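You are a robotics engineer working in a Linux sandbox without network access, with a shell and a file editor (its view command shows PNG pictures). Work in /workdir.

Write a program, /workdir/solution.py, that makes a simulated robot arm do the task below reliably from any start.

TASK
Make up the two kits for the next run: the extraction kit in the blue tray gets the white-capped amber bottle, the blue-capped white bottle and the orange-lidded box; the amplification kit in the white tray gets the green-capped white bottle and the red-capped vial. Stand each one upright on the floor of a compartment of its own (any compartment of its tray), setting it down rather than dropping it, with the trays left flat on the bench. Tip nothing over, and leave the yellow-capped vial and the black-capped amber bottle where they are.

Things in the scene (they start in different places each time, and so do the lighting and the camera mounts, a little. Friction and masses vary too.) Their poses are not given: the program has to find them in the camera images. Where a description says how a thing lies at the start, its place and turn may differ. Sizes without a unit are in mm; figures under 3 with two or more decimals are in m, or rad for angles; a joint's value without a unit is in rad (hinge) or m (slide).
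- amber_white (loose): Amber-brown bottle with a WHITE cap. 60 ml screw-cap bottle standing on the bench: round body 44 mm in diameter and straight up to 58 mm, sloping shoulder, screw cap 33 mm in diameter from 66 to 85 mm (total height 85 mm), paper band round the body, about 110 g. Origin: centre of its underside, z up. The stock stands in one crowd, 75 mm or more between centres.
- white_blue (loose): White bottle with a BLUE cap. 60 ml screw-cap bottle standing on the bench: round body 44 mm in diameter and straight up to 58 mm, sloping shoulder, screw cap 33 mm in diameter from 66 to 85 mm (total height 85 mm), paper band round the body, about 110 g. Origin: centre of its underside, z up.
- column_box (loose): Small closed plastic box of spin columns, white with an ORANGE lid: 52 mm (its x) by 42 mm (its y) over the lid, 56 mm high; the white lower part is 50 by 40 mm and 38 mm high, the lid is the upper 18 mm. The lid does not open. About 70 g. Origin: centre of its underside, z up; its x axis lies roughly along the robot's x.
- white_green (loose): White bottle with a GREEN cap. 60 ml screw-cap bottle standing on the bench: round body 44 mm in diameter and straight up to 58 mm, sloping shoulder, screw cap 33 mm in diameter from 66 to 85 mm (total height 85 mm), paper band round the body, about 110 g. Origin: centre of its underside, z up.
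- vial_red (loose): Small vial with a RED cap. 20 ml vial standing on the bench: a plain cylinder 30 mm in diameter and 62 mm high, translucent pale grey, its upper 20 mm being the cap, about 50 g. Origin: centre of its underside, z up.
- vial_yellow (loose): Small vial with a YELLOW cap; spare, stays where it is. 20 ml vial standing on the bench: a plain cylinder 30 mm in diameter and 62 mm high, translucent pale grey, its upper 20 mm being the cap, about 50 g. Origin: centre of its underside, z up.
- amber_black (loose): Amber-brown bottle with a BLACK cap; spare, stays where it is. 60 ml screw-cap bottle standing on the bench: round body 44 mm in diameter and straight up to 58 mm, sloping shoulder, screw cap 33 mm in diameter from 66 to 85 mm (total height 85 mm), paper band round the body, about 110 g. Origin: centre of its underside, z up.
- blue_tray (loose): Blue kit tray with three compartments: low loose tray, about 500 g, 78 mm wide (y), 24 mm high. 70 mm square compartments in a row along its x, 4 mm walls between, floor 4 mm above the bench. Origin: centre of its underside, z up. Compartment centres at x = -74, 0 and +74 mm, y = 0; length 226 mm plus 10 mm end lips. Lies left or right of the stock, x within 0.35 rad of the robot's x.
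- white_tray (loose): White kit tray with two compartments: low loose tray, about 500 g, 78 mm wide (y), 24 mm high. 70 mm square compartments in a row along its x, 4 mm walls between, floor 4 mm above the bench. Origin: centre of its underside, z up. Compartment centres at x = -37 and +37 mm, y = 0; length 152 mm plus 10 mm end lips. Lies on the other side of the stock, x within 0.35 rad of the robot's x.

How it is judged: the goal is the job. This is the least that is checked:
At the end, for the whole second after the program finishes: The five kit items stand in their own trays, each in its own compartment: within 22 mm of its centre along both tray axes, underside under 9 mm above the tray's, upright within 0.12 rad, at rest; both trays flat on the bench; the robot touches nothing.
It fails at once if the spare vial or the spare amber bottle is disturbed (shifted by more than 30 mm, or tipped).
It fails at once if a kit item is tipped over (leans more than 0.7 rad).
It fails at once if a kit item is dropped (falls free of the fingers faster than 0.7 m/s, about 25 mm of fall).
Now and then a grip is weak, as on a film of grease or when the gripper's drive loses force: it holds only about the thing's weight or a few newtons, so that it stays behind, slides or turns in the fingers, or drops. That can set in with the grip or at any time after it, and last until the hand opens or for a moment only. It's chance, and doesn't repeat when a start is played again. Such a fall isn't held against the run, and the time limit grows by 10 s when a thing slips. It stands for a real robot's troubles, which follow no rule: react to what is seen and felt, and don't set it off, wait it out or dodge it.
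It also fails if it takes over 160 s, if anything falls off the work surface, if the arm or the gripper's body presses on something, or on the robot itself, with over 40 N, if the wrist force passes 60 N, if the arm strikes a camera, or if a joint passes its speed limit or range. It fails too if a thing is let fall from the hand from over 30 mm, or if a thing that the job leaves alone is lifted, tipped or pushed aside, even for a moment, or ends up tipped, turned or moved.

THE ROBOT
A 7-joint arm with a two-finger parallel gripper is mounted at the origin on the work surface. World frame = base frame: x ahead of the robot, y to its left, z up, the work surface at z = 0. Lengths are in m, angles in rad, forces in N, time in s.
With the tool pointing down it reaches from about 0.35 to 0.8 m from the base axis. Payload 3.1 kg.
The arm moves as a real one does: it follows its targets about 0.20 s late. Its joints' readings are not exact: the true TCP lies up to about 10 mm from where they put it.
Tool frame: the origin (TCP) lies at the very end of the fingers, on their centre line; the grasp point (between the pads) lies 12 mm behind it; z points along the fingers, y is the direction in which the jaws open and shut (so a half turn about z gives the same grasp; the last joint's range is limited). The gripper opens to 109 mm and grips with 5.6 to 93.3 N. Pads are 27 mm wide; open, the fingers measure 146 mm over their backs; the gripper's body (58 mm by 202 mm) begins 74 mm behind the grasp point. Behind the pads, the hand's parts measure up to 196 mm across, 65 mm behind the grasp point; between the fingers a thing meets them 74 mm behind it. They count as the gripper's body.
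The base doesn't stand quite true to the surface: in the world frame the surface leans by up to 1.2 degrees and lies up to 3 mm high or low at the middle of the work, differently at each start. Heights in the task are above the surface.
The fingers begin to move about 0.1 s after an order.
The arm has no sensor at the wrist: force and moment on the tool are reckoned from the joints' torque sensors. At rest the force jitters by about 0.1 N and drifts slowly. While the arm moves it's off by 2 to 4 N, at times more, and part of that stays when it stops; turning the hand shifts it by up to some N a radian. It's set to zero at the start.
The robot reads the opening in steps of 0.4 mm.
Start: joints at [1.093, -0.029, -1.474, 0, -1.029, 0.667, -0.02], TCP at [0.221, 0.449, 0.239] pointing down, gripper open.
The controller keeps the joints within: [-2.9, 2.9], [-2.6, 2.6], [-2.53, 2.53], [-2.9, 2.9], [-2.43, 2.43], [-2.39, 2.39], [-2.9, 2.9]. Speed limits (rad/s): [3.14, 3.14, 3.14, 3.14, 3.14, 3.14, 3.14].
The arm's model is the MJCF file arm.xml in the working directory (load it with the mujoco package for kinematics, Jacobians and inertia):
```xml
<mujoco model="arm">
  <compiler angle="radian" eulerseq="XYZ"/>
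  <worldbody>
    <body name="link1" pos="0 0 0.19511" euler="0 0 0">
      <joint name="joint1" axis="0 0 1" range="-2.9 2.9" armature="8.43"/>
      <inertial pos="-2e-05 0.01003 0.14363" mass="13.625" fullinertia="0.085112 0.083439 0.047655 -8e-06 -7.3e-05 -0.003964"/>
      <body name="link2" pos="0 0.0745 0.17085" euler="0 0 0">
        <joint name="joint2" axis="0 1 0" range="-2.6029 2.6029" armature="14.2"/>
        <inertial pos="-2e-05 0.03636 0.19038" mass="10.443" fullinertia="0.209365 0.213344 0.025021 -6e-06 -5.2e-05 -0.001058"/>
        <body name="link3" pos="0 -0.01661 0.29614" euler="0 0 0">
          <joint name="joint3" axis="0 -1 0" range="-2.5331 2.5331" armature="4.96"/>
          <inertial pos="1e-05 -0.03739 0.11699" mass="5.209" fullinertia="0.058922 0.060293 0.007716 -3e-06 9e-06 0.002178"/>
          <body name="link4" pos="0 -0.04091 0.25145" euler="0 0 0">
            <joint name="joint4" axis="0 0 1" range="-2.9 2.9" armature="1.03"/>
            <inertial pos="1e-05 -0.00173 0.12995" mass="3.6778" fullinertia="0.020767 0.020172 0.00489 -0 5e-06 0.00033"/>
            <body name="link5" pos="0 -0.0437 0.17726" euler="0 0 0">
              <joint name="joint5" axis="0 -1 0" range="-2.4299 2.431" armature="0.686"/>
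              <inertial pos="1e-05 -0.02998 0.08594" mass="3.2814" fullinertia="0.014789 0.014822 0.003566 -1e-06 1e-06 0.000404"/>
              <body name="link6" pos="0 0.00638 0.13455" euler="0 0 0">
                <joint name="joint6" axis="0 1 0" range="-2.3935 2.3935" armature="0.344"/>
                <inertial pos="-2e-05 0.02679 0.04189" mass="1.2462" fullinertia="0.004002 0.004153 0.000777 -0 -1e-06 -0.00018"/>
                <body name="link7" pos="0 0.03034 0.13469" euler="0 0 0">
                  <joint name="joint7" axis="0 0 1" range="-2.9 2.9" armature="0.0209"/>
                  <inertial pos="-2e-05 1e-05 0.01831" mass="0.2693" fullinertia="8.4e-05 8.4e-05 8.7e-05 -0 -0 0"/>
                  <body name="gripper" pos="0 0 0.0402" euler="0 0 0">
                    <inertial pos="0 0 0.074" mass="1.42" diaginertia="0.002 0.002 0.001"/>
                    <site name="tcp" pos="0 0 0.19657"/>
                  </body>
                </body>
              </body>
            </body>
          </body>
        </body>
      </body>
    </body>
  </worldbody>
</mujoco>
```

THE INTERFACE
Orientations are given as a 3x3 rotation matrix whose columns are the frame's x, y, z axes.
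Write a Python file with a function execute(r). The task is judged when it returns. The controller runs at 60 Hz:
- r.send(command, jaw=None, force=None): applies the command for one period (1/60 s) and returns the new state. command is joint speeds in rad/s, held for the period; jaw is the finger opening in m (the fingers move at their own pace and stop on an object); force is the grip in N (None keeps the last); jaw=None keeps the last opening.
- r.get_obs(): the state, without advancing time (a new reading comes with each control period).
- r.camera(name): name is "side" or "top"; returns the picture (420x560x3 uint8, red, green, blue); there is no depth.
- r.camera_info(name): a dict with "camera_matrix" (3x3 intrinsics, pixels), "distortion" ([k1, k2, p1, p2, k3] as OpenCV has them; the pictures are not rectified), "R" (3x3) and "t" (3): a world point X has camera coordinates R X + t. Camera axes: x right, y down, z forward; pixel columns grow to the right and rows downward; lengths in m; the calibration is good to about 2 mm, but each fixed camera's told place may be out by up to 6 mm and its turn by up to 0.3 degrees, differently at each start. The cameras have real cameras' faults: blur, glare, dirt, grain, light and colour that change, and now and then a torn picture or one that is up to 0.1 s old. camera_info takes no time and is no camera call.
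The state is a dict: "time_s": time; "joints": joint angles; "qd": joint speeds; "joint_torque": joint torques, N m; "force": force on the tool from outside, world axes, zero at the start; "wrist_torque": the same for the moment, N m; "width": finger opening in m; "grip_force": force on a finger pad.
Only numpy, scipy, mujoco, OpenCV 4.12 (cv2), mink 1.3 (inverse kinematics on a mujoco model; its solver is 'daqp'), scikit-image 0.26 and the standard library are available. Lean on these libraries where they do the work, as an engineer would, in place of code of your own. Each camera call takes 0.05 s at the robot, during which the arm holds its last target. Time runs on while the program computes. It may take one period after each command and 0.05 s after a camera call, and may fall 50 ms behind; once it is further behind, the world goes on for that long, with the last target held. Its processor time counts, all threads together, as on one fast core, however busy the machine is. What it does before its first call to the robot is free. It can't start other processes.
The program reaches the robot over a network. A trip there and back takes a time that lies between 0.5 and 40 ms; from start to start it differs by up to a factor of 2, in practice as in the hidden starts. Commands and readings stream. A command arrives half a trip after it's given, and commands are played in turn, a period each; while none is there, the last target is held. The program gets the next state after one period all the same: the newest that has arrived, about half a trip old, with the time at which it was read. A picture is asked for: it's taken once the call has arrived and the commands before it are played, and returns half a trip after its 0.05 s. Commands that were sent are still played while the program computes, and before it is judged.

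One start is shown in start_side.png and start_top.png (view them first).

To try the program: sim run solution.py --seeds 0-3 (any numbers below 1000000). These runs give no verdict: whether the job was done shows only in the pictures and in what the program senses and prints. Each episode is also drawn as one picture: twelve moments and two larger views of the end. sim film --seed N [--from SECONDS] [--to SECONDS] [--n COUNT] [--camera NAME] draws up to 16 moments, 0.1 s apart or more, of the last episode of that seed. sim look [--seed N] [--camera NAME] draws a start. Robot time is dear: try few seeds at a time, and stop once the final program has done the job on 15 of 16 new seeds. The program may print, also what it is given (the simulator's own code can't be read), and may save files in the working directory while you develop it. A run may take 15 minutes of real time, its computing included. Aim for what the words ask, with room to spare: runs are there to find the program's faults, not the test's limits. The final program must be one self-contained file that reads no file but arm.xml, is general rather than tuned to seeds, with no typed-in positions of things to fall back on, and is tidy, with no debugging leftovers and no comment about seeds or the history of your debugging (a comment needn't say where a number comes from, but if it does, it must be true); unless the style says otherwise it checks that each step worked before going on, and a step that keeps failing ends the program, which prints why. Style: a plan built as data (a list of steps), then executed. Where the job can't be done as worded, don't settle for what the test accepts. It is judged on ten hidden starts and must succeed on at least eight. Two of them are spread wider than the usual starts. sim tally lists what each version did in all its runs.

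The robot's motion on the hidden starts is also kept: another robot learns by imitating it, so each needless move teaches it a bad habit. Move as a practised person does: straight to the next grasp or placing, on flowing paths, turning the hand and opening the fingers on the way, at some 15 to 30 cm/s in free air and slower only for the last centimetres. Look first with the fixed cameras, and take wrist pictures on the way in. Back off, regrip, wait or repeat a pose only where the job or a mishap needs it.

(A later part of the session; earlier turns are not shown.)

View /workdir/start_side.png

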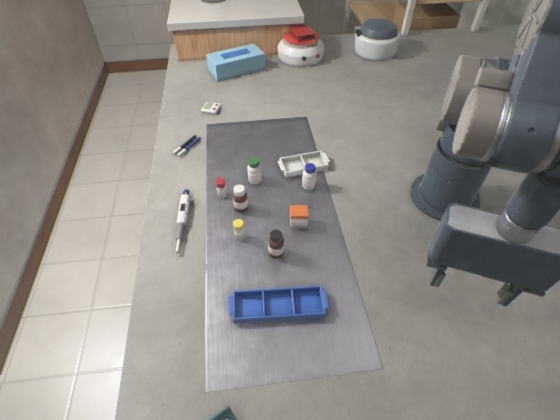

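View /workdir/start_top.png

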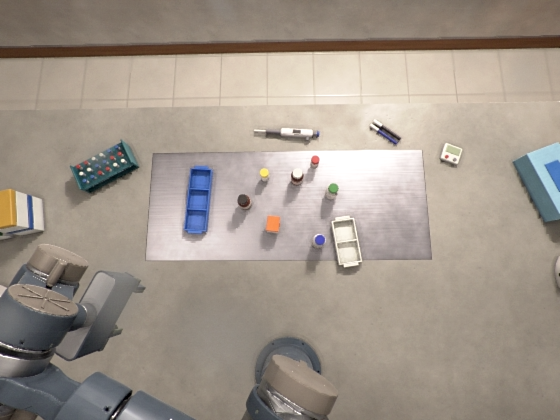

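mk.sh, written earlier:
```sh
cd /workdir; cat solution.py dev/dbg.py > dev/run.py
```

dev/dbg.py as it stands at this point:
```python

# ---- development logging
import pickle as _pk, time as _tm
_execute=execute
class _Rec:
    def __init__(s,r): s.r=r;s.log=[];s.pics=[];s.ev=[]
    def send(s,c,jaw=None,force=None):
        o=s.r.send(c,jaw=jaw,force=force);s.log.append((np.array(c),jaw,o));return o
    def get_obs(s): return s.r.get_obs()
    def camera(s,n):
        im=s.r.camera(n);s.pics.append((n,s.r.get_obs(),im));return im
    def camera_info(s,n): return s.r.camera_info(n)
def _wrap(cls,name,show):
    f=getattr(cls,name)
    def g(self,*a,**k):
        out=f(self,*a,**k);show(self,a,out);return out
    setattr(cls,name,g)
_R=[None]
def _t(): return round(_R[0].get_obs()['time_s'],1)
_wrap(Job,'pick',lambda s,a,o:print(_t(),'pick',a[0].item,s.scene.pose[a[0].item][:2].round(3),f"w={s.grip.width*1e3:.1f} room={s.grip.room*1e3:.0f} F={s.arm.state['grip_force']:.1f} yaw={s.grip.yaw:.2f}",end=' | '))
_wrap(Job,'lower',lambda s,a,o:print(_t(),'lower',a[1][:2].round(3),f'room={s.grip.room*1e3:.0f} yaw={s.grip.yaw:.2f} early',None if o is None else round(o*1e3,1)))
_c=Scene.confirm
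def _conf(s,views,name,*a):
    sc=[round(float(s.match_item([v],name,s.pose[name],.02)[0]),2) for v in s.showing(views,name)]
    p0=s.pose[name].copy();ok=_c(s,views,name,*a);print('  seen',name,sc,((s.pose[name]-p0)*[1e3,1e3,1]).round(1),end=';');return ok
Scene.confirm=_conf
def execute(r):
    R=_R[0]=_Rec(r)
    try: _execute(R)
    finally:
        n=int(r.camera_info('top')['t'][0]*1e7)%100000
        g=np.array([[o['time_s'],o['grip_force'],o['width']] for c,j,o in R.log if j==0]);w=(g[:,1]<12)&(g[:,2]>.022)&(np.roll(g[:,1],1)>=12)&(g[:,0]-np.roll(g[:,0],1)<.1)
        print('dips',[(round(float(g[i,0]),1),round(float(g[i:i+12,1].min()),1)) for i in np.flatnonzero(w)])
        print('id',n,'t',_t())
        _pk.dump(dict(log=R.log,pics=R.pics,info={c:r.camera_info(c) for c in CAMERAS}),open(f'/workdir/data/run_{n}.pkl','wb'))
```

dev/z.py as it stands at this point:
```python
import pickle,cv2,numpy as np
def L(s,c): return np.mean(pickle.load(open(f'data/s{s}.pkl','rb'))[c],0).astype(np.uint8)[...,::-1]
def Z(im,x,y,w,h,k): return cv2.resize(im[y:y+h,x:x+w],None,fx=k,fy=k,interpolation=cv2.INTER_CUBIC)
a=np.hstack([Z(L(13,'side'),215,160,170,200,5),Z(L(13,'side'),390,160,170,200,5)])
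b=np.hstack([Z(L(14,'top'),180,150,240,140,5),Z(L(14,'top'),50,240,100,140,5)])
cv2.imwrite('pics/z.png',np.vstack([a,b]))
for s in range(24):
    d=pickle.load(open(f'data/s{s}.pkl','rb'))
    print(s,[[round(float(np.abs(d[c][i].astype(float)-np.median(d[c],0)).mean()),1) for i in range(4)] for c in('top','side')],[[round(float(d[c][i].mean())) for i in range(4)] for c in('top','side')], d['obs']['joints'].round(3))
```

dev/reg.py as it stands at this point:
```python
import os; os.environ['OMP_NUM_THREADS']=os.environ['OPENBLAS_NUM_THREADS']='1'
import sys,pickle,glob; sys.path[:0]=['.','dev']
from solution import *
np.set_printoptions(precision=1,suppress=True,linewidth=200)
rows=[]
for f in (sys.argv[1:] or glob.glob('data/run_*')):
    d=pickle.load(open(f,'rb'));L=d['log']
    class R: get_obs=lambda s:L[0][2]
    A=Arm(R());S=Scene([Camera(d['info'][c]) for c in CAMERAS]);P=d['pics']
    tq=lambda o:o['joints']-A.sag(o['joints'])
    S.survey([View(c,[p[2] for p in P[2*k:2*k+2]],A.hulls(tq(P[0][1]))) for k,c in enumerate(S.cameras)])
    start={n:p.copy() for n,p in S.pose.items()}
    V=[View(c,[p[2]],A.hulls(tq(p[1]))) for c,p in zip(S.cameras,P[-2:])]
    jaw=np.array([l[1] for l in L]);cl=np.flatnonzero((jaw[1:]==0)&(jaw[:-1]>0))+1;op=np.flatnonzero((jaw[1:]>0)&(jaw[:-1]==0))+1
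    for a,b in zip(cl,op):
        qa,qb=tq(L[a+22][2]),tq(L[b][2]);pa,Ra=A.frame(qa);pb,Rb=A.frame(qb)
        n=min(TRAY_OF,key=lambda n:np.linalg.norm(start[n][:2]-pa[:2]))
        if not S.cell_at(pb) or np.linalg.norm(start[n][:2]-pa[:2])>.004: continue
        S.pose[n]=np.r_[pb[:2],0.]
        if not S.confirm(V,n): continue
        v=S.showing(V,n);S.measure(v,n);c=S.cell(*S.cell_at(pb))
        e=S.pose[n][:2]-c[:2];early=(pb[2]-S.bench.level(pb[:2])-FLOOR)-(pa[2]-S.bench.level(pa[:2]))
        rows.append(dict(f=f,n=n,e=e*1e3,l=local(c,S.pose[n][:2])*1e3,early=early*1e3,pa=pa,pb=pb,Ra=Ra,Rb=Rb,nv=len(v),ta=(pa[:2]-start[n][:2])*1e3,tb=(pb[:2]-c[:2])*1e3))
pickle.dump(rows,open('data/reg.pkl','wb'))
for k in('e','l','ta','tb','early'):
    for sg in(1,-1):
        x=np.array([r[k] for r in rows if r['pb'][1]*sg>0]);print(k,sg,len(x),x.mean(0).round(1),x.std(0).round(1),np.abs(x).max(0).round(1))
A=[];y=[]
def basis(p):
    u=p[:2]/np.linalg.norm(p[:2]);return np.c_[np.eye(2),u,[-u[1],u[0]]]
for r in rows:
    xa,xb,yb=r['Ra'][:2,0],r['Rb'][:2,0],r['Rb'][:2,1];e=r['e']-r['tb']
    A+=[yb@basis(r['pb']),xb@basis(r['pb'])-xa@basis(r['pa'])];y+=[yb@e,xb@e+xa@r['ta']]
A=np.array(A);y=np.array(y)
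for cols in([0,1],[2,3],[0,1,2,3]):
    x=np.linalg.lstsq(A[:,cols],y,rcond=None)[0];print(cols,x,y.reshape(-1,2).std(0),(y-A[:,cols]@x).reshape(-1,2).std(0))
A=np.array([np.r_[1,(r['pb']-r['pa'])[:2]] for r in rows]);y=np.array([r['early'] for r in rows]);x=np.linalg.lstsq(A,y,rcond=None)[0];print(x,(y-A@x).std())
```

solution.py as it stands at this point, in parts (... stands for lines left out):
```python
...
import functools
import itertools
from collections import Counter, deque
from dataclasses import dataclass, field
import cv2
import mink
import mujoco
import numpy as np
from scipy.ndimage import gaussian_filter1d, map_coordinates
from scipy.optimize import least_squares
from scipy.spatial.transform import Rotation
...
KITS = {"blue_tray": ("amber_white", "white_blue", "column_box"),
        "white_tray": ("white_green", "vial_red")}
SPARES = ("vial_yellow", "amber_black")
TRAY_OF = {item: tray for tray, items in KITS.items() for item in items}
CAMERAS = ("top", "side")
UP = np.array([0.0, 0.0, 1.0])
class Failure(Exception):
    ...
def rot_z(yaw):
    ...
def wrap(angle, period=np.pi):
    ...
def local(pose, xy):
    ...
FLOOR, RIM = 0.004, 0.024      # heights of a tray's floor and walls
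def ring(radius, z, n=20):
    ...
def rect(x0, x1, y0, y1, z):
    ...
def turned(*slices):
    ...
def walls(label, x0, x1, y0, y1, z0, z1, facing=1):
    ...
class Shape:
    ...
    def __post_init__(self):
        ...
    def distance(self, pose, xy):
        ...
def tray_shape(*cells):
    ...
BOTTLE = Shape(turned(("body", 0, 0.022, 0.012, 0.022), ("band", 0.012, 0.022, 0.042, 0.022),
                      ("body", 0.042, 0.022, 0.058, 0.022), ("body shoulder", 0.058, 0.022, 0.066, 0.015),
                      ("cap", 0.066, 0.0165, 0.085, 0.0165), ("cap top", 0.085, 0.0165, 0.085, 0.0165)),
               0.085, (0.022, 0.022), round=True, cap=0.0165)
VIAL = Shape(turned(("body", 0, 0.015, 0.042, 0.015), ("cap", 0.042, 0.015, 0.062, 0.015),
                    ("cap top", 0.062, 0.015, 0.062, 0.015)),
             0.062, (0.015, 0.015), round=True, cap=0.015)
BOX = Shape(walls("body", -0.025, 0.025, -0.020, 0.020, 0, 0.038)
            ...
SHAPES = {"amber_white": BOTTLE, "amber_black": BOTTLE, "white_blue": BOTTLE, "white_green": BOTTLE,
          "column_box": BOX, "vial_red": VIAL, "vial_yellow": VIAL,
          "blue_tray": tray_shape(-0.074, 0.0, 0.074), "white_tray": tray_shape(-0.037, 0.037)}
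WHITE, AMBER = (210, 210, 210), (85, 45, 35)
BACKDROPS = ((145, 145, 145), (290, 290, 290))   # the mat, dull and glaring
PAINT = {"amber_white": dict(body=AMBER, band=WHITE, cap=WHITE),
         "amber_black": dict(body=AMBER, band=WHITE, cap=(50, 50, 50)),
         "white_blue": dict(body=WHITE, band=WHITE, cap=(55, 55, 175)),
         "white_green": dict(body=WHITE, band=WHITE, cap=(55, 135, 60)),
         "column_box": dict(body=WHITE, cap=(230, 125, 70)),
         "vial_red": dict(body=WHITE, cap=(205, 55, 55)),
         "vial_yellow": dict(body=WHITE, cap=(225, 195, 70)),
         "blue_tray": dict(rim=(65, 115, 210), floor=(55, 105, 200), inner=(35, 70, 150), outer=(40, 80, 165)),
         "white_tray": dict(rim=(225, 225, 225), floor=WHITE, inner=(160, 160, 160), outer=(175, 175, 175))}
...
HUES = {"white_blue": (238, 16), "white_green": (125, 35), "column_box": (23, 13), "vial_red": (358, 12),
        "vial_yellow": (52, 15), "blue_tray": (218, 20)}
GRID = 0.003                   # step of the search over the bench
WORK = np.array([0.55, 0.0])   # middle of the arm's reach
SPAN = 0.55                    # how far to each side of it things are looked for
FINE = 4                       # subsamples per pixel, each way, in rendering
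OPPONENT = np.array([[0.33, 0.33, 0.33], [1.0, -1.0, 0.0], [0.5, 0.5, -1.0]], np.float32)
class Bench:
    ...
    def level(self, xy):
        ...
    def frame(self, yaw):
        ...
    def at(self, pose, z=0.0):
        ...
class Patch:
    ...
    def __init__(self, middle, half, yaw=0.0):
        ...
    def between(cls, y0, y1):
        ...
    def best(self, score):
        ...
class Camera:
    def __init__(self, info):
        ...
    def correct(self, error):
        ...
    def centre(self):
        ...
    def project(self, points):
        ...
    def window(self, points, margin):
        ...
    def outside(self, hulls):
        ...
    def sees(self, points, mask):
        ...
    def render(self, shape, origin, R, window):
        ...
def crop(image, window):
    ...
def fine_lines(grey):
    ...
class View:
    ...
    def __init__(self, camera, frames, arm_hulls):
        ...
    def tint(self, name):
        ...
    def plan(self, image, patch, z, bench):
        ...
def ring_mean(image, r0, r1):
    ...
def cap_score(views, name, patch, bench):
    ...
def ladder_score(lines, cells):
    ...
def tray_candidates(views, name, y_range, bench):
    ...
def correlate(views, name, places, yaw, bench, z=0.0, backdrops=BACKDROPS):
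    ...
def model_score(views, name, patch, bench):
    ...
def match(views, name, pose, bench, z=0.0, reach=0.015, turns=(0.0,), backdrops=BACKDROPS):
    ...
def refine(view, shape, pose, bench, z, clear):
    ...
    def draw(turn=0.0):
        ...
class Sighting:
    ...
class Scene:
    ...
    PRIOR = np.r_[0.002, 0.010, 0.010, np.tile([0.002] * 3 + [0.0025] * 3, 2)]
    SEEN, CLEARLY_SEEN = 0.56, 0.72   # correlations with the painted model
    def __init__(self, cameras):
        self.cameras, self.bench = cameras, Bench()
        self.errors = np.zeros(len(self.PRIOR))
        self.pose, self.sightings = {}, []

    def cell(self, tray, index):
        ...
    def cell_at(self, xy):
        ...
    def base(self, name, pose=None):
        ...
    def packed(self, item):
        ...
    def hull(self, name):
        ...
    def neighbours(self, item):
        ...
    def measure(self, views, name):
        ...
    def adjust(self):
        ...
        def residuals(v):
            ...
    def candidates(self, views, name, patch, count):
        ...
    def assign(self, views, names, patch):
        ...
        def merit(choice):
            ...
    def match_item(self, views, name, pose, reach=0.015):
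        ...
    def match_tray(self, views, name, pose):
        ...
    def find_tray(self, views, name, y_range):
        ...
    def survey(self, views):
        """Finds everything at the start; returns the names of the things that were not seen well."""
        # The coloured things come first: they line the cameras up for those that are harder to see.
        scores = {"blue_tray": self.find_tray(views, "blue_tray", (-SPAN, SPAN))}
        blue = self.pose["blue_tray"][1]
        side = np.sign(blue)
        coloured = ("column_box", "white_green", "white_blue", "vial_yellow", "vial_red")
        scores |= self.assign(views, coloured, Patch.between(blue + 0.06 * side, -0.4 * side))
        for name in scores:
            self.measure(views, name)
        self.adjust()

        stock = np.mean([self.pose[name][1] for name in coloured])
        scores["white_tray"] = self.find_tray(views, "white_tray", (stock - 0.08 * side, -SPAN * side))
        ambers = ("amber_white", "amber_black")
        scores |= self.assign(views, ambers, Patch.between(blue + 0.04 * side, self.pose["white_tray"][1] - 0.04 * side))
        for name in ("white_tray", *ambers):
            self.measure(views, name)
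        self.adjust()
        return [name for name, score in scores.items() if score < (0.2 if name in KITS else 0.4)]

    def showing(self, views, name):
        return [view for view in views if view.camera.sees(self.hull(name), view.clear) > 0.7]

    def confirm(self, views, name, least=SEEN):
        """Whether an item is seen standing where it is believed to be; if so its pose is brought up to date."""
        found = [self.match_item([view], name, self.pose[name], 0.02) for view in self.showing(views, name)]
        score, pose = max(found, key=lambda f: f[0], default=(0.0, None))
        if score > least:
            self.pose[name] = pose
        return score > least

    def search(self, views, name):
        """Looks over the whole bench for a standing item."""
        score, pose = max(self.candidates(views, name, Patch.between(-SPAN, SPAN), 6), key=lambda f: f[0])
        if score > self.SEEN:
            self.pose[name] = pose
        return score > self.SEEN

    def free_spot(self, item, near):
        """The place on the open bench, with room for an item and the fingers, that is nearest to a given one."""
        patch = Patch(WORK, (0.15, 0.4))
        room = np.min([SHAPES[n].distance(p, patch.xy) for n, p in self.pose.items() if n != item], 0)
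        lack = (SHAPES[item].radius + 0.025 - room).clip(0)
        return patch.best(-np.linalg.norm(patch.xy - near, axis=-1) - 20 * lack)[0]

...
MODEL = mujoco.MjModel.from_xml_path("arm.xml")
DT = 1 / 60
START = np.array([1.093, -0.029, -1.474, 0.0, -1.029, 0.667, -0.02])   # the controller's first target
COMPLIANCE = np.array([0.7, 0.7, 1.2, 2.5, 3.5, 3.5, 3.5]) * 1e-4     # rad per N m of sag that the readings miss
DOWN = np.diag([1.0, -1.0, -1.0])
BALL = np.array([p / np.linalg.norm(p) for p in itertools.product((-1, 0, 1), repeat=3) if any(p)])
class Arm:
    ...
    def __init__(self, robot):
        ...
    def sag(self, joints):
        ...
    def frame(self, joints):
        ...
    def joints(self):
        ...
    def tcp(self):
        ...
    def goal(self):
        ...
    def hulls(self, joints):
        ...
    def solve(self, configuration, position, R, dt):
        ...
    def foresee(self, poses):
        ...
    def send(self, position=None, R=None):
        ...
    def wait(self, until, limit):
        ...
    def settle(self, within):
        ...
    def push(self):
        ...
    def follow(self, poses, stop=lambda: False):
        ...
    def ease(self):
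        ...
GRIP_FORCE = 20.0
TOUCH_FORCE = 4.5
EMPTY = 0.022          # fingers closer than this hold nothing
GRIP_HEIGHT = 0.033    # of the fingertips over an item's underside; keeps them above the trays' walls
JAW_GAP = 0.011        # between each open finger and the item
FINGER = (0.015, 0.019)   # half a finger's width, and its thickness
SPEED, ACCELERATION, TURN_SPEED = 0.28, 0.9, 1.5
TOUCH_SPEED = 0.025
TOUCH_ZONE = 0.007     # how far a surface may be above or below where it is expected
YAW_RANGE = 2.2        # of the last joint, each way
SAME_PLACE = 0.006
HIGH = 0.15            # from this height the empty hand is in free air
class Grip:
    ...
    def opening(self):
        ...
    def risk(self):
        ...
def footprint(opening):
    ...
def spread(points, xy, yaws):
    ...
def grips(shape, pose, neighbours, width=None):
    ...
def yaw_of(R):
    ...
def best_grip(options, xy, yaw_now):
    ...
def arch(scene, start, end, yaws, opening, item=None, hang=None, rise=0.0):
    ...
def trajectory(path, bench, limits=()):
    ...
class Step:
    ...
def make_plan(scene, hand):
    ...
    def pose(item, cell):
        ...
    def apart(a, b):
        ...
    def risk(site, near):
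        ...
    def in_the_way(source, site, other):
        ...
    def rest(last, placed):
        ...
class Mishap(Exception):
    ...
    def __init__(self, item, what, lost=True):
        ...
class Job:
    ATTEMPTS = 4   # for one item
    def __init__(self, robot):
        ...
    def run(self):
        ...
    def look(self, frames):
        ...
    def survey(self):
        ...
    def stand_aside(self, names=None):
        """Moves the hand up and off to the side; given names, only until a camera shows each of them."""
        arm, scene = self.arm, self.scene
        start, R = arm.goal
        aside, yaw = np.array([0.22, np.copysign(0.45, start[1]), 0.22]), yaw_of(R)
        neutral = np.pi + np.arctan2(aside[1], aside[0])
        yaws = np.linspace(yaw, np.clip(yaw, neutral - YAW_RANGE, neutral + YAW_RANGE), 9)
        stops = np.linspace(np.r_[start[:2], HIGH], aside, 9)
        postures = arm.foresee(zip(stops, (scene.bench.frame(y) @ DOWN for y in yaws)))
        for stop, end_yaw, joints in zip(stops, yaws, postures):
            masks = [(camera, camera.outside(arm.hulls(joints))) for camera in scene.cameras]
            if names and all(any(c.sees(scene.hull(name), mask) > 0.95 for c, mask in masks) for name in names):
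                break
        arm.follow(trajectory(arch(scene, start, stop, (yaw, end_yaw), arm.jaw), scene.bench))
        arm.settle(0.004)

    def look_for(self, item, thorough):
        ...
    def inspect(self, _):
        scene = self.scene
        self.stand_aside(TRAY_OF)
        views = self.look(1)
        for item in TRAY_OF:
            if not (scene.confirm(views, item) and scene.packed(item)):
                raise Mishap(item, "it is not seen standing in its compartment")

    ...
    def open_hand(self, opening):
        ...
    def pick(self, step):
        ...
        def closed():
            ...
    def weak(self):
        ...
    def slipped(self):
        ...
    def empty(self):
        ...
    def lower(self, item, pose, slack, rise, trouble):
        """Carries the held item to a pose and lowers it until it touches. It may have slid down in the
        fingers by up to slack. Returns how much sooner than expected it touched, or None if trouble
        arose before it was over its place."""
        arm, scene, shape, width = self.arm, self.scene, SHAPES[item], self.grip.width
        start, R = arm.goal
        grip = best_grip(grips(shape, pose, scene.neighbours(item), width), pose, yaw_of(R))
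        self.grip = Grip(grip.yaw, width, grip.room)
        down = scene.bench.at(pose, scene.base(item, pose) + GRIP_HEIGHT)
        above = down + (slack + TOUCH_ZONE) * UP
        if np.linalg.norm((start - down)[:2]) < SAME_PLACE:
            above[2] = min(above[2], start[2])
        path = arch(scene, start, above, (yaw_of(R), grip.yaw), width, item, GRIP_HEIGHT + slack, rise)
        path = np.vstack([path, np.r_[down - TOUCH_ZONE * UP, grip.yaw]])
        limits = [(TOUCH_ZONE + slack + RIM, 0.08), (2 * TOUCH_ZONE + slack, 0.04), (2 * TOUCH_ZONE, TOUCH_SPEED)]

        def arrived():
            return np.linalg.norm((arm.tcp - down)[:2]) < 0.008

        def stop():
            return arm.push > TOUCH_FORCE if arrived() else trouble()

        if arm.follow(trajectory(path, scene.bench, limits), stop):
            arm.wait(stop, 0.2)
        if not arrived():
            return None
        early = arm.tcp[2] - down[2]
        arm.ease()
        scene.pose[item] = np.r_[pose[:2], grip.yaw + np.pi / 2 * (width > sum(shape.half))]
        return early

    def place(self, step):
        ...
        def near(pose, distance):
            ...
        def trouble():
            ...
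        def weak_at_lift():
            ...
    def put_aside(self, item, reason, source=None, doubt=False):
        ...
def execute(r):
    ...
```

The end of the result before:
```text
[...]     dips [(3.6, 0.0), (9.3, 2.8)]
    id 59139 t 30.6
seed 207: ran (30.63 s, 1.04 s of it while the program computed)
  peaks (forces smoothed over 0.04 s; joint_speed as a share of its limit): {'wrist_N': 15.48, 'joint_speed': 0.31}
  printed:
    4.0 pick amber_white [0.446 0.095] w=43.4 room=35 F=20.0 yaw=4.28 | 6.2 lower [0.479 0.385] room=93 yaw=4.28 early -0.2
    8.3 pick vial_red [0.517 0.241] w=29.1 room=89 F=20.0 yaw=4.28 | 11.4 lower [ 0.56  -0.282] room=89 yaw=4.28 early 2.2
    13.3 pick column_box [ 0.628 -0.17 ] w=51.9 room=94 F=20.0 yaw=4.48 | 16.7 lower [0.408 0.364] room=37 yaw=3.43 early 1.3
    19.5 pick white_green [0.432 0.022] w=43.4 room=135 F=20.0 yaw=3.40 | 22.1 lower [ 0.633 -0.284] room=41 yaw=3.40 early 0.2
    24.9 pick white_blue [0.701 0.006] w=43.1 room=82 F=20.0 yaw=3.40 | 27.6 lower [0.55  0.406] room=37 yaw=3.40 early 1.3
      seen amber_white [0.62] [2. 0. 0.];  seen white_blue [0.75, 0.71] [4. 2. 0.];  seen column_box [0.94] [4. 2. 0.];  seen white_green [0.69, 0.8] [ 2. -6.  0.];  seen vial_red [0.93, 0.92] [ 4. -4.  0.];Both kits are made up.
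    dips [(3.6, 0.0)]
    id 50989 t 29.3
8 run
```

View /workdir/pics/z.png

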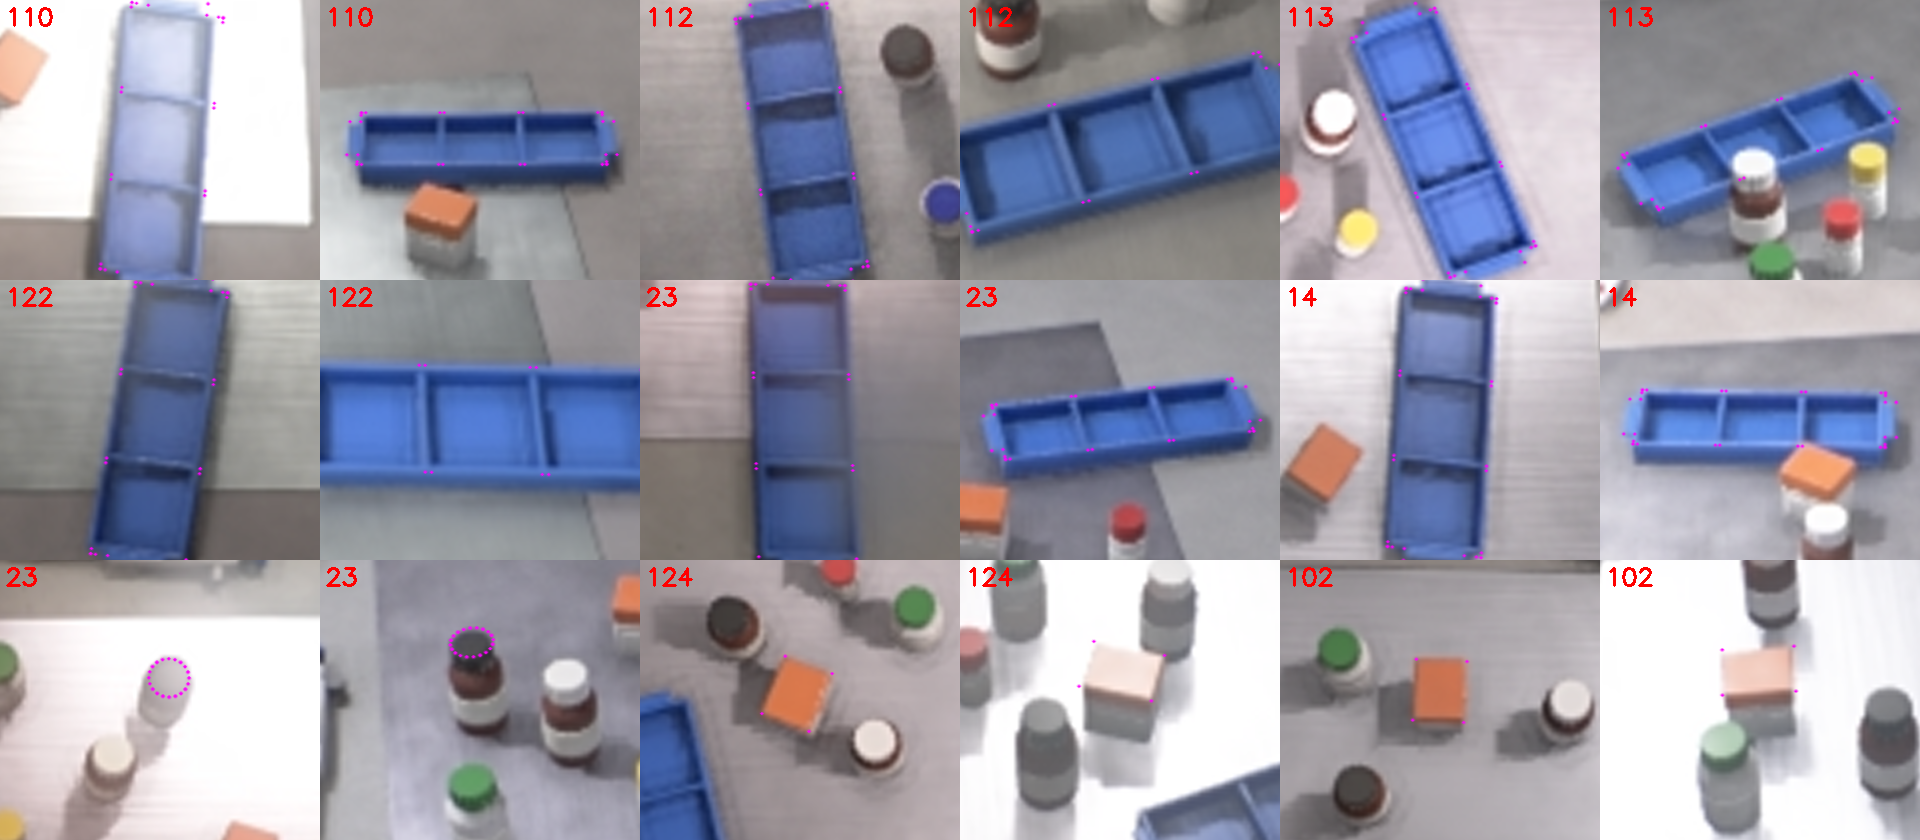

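```bash
cd /workdir; sed -i 's/v=S.showing(V,n);S.measure(v,n)/v=S.showing(V[:1],n)\n        if not v: continue\n        S.measure(v,n)/' dev/reg.py; python dev/reg.py; python - <<'E'
import pickle,cv2,numpy as np
T=[]
for n,(x,y) in ((31847,(300,135)),(46501,(370,285)),(59139,(260,165))):
    P=pickle.load(open(f'data/run_{n}.pkl','rb'))['pics']
    T.append(np.vstack([cv2.resize(P[k][2][y-50:y+50,x-70:x+70,::-1],None,fx=4,fy=4,interpolation=cv2.INTER_CUBIC) for k in (3,5)]))
cv2.imwrite('pics/z.png',np.hstack(T))
E
```

View /workdir/pics/z.png

```text
e 1 11 [2.6 0.3] [1.5 3.2] [5.  6.3]
e -1 17 [ 0.1 -0.8] [2.8 3.1] [4.3 5.8]
l 1 11 [ 2.9 -0. ] [1.1 3.1] [4.7 6.2]
l -1 17 [-0.2 -1. ] [2.7 3.2] [4.3 5.9]
ta 1 11 [ 0.2 -0.2] [0.5 0.4] [1.1 0.8]
ta -1 17 [0.4 0.1] [0.4 0.5] [1.  0.8]
tb 1 11 [ 0.4 -0.2] [0.6 0.5] [1.4 1.3]
tb -1 17 [ 0.3 -0.1] [0.4 0.5] [0.9 0.9]
early 1 11 1.8 2.5 8.5
early -1 17 -0.7 1.1 3.0
[0, 1] [1.4 0.3] [3.6 2.3] [3.5 2.3]
[2, 3] [ 0.7 -1. ] [3.6 2.3] [3.5 2.2]
[0, 1, 2, 3] [ 1.3  2.1  0.6 -2.2] [3.6 2.3] [3.4 2.1]
[-0.2 -6.6  2.1] 1.7620255734318653
```

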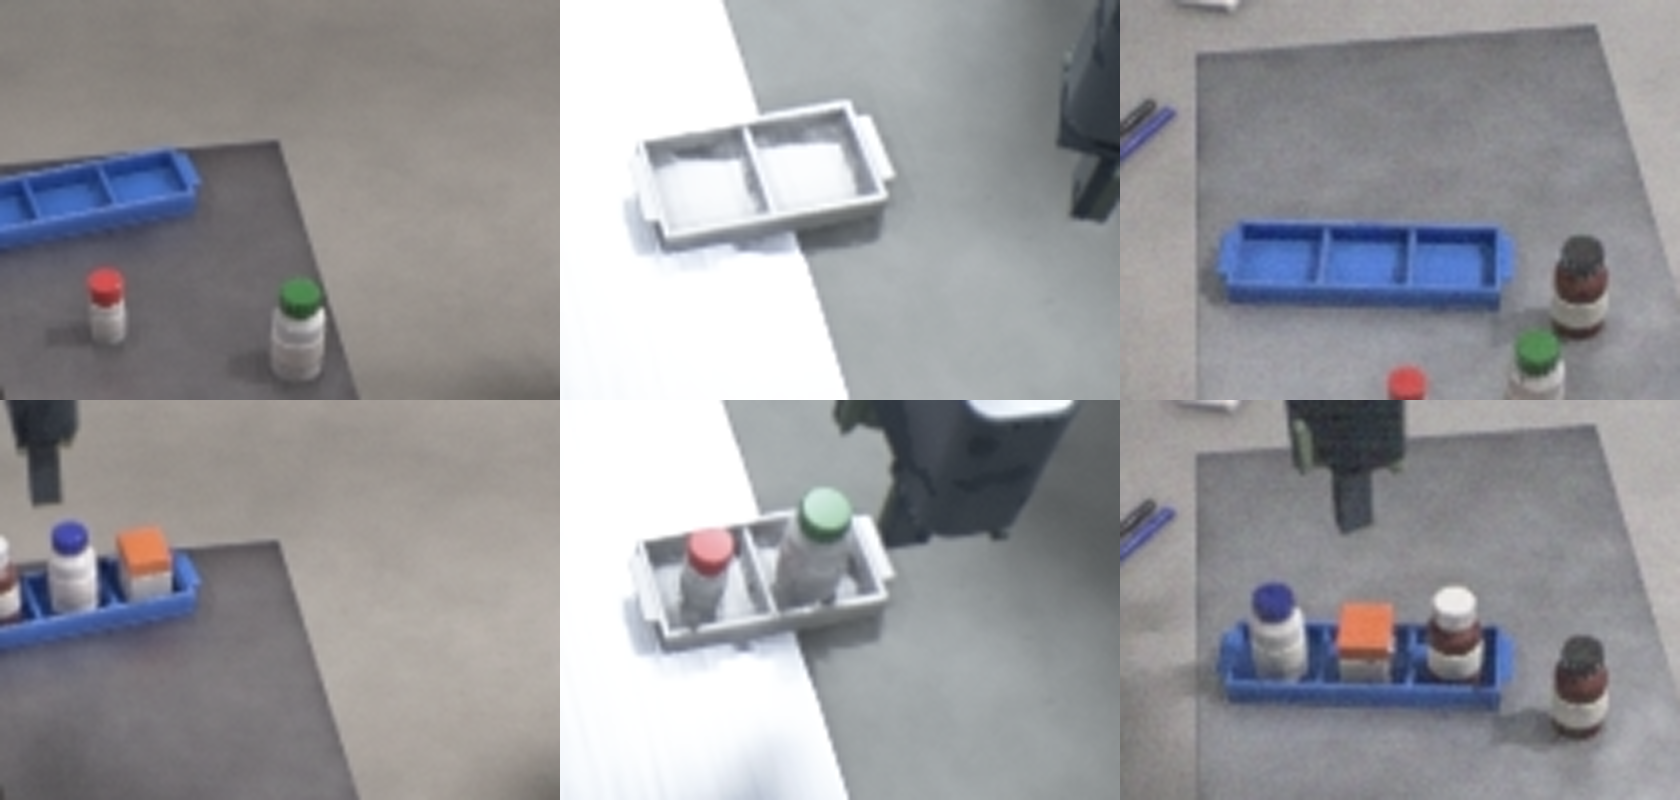

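```bash
cd /workdir; python - <<'E'
s=open('solution.py').read()
def rep(a,b):
    global s
    assert s.count(a)==1,(s.count(a),a); s=s.replace(a,b)
def between(a,b,new):
    global s
    i=s.index(a);j=s.index(b,i); s=s[:i]+new+s[j:]
rep("        self.pose, self.sightings = {}, []\n","        self.pose, self.sightings = {}, []\n        self.first_views = {}   # by camera; they show the trays empty\n")
rep('''        # The coloured things come first''','''        self.first_views = {view.camera: view for view in views}
        # The coloured things come first''')
between('    def confirm(','    def search','''    def confirm(self, views, name, least=SEEN):
        """Whether an item is seen standing where it is believed to be; if so its pose is brought up to date."""
        found = [self.match_item([view], name, self.pose[name], 0.02) for view in self.showing(views, name)]
        score, pose = max(found, key=lambda f: f[0], default=(0.0, None))
        if score > least:
            self.pose[name] = pose
        return score > least

    def has_arrived(self, views, item):
        """Whether an item's compartment shows it: plainly, or at least better than when it was empty."""
        for view in self.showing(views, item):
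            empty = self.match_item([self.first_views[view.camera]], item, self.pose[item], 0.02)[0]
            if self.confirm([view], item, np.clip(empty + 0.1, 0.35, self.SEEN)):
                return self.packed(item)
        return False

''')
rep("if not (scene.confirm(views, item) and scene.packed(item)):","if not scene.has_arrived(views, item):")
rep("np.r_[start[:2], HIGH], aside, 9)","np.r_[start[:2], max(start[2], HIGH)], aside, 9)")
rep('''        arm.follow(trajectory(arch(scene, start, stop, (yaw, end_yaw), arm.jaw), scene.bench))
        arm.settle(0.004)''','''        if np.linalg.norm(stop - start) > SAME_PLACE:
            arm.follow(trajectory(arch(scene, start, stop, (yaw, end_yaw), arm.jaw), scene.bench))
        arm.settle(0.004)''')
rep('''        above = down + (slack + TOUCH_ZONE) * UP
''','''        zone = 0.0 if pose is scene.pose[item] else TOUCH_ZONE   # where it was picked, the height is known
        above = down + (slack + zone) * UP
''')
rep("np.r_[down - TOUCH_ZONE * UP, grip.yaw]","np.r_[down - zone * UP, grip.yaw]")
rep("[(TOUCH_ZONE + slack + RIM, 0.08), (2 * TOUCH_ZONE + slack, 0.04), (2 * TOUCH_ZONE, TOUCH_SPEED)]","[(zone + slack + RIM, 0.08), (2 * zone + slack, 0.04), (2 * zone, TOUCH_SPEED)]")
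open('solution.py','w').write(s)
E
sh dev/mk.sh; cat dev/run.py > dev/drop.py; cat >> dev/drop.py <<'E'

# test harness: loosens the jaws once, part-way through a carry
_pl=Job.place; _st={'n':0,'k':None}
def _place(s,step):
    _st['n']+=1
    if _st['n']==2: _st['k']=0;_st['w']=s.arm.state['width']
    return _pl(s,step)
Job.place=_place
_sd=_Rec.send
def _send(s,c,jaw=None,force=None):
    if _st['k'] is not None:
        _st['k']+=1
        if 45<=_st['k']<57: jaw=_st['w']+.002
    return _sd(s,c,jaw,force)
_Rec.send=_send
E
sim run dev/drop.py --seeds 202-205
```

```text
seed 202: ran (45.27 s, 1.01 s of it while the program computed)
  peaks (forces smoothed over 0.04 s; joint_speed as a share of its limit): {'wrist_N': 23.95, 'joint_speed': 0.29}
  printed:
    3.5 pick white_blue [0.509 0.17 ] w=43.1 room=83 F=20.0 yaw=4.28 | 4.2 lower [0.348 0.263] room=154 yaw=4.28 early None
    6.9 lower [0.442 0.18 ] room=81 yaw=4.28 early 0.7
    place went wrong, white_blue: the grip gave way
    7.6 pick white_blue [0.442 0.18 ] w=43.1 room=81 F=20.0 yaw=4.28 | 8.7 lower [0.348 0.263] room=154 yaw=4.28 early 36.5
    10.9 lower [0.4   0.177] room=64 yaw=4.28 early 26.3
    place went wrong, white_blue: it touched down too high
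      seen white_blue [0.93, 0.94] [  8. -10.   0.];  seen column_box [0.97, 0.96] [0. 0. 0.];  seen white_green [0.9, 0.89] [2. 0. 0.];  seen vial_yellow [0.95, 0.94] [2. 0. 0.];  seen vial_red [0.96, 0.95] [2. 2. 0.];  seen amber_white [0.86, 0.84] [0. 0. 0.];  seen amber_black [0.77, 0.78] [0. 0. 0.];16.1 pick white_blue [0.408 0.169] w=43.4 room=58 F=20.0 yaw=4.28 | 17.7 lower [0.348 0.262] room=154 yaw=4.28 early 1.7
    20.5 pick white_green [ 0.456 -0.021] w=43.1 room=35 F=20.0 yaw=4.28 | 23.1 lower [ 0.509 -0.274] room=69 yaw=4.28 early -0.0
    26.2 pick column_box [0.657 0.091] w=42.0 room=56 F=20.0 yaw=3.59 | 28.3 lower [0.422 0.265] room=37 yaw=3.18 early 4.0
    30.5 pick vial_red [0.43  0.063] w=29.4 room=131 F=20.0 yaw=3.14 | 32.9 lower [ 0.435 -0.276] room=37 yaw=3.14 early -0.2
    35.1 pick amber_white [ 0.495 -0.151] w=43.4 room=48 F=20.0 yaw=3.14 | 36.9 lower [0.274 0.259] room=37 yaw=3.14 early None
    39.8 lower [0.4   0.177] room=15 yaw=3.05 early 0.5
    place went wrong, amber_white: the grip gave way
    40.4 pick amber_white [0.4   0.177] w=43.4 room=15 F=20.0 yaw=3.05 | 42.6 lower [0.274 0.259] room=37 yaw=3.05 early 0.2
      seen amber_white [0.67] [-2.  0.  0.];  seen white_blue [0.72] [ 0. -2.  0.];  seen column_box [0.92] [-2.  0.  0.];  seen white_green [0.87] [ 0. -2.  0.];  seen vial_red [0.94] [0. 0. 0.];Both kits are made up.
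    dips [(3.2, 0.0), (4.2, 8.8)]
    id 97494 t 44.0
seed 203: stopped at 8.28 s: the force at the wrist passed 60 N (8.28 s, 0.71 s of it while the program computed)
  peaks (forces smoothed over 0.04 s; joint_speed as a share of its limit): {'wrist_N': 62.09, 'joint_speed': 0.42}
  printed:
    4.1 pick amber_white [ 0.54  -0.029] w=43.8 room=63 F=20.0 yaw=4.28 | 4.2 lower [ 0.357 -0.289] room=157 yaw=4.28 early None
    4.7 lower [ 0.54  -0.029] room=63 yaw=4.28 early 2.0
    place went wrong, amber_white: the grip gave way
    5.4 pick amber_white [ 0.54  -0.029] w=43.4 room=63 F=20.0 yaw=4.28 | 6.2 lower [ 0.357 -0.289] room=157 yaw=4.28 early None
    6.5 lower [ 0.46  -0.141] room=17 yaw=3.67 early 56.5
    place went wrong, amber_white: the grip gave way
seed 204: ran (17.37 s, 0.92 s of it while the program computed)
  peaks (forces smoothed over 0.04 s; joint_speed as a share of its limit): {'wrist_N': 16.19, 'joint_speed': 0.22}
  printed:
    4.3 pick white_blue [ 0.46 -0.04] w=43.1 room=42 F=20.0 yaw=4.28 | 6.7 lower [ 0.4   -0.349] room=188 yaw=4.28 early 1.0
    9.0 pick vial_red [ 0.502 -0.156] w=29.1 room=81 F=20.0 yaw=4.28 | 9.9 lower [0.474 0.37 ] room=153 yaw=4.28 early None
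    12.1 lower [ 0.496 -0.051] room=48 yaw=4.28 early -6.7
    place went wrong, vial_red: the grip gave way
      seen vial_red [0.14] [0. 0. 0.];  seen vial_red [0.08, 0.19] [0. 0. 0.];Stopped: vial_red is not seen standing anywhere
    dips []
    id 54774 t 16.1
seed 205: ran (14.01 s, 1.32 s of it while the program computed)
  peaks (forces smoothed over 0.04 s; joint_speed as a share of its limit): {'wrist_N': 15.33, 'joint_speed': 0.28}
  printed:
    4.2 pick white_blue [0.591 0.203] w=43.4 room=68 F=20.0 yaw=4.28 | 5.9 lower [0.467 0.3  ] room=113 yaw=4.28 early 2.3
    8.2 pick amber_white [0.5   0.129] w=43.4 room=63 F=20.0 yaw=4.28 | 9.1 lower [0.394 0.29 ] room=18 yaw=4.01 early None
    9.4 lower [0.427 0.207] room=62 yaw=4.10 early None
    place went wrong, amber_white: the grip gave way
      seen amber_white [0.28, 0.06] [0. 0. 0.];  seen amber_white [0.27, 0.03] [0. 0. 0.];Stopped: amber_white is not seen standing anywhere
    dips []
    id 90690 t 12.7
seed 202 drawn, picture: /workdir/pics/film_105_202.png
seed 203 drawn, picture: /workdir/pics/film_105_203.png
seed 204 drawn, picture: /workdir/pics/film_105_204.png
seed 205 drawn, picture: /workdir/pics/film_105_205.png
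4 run
```

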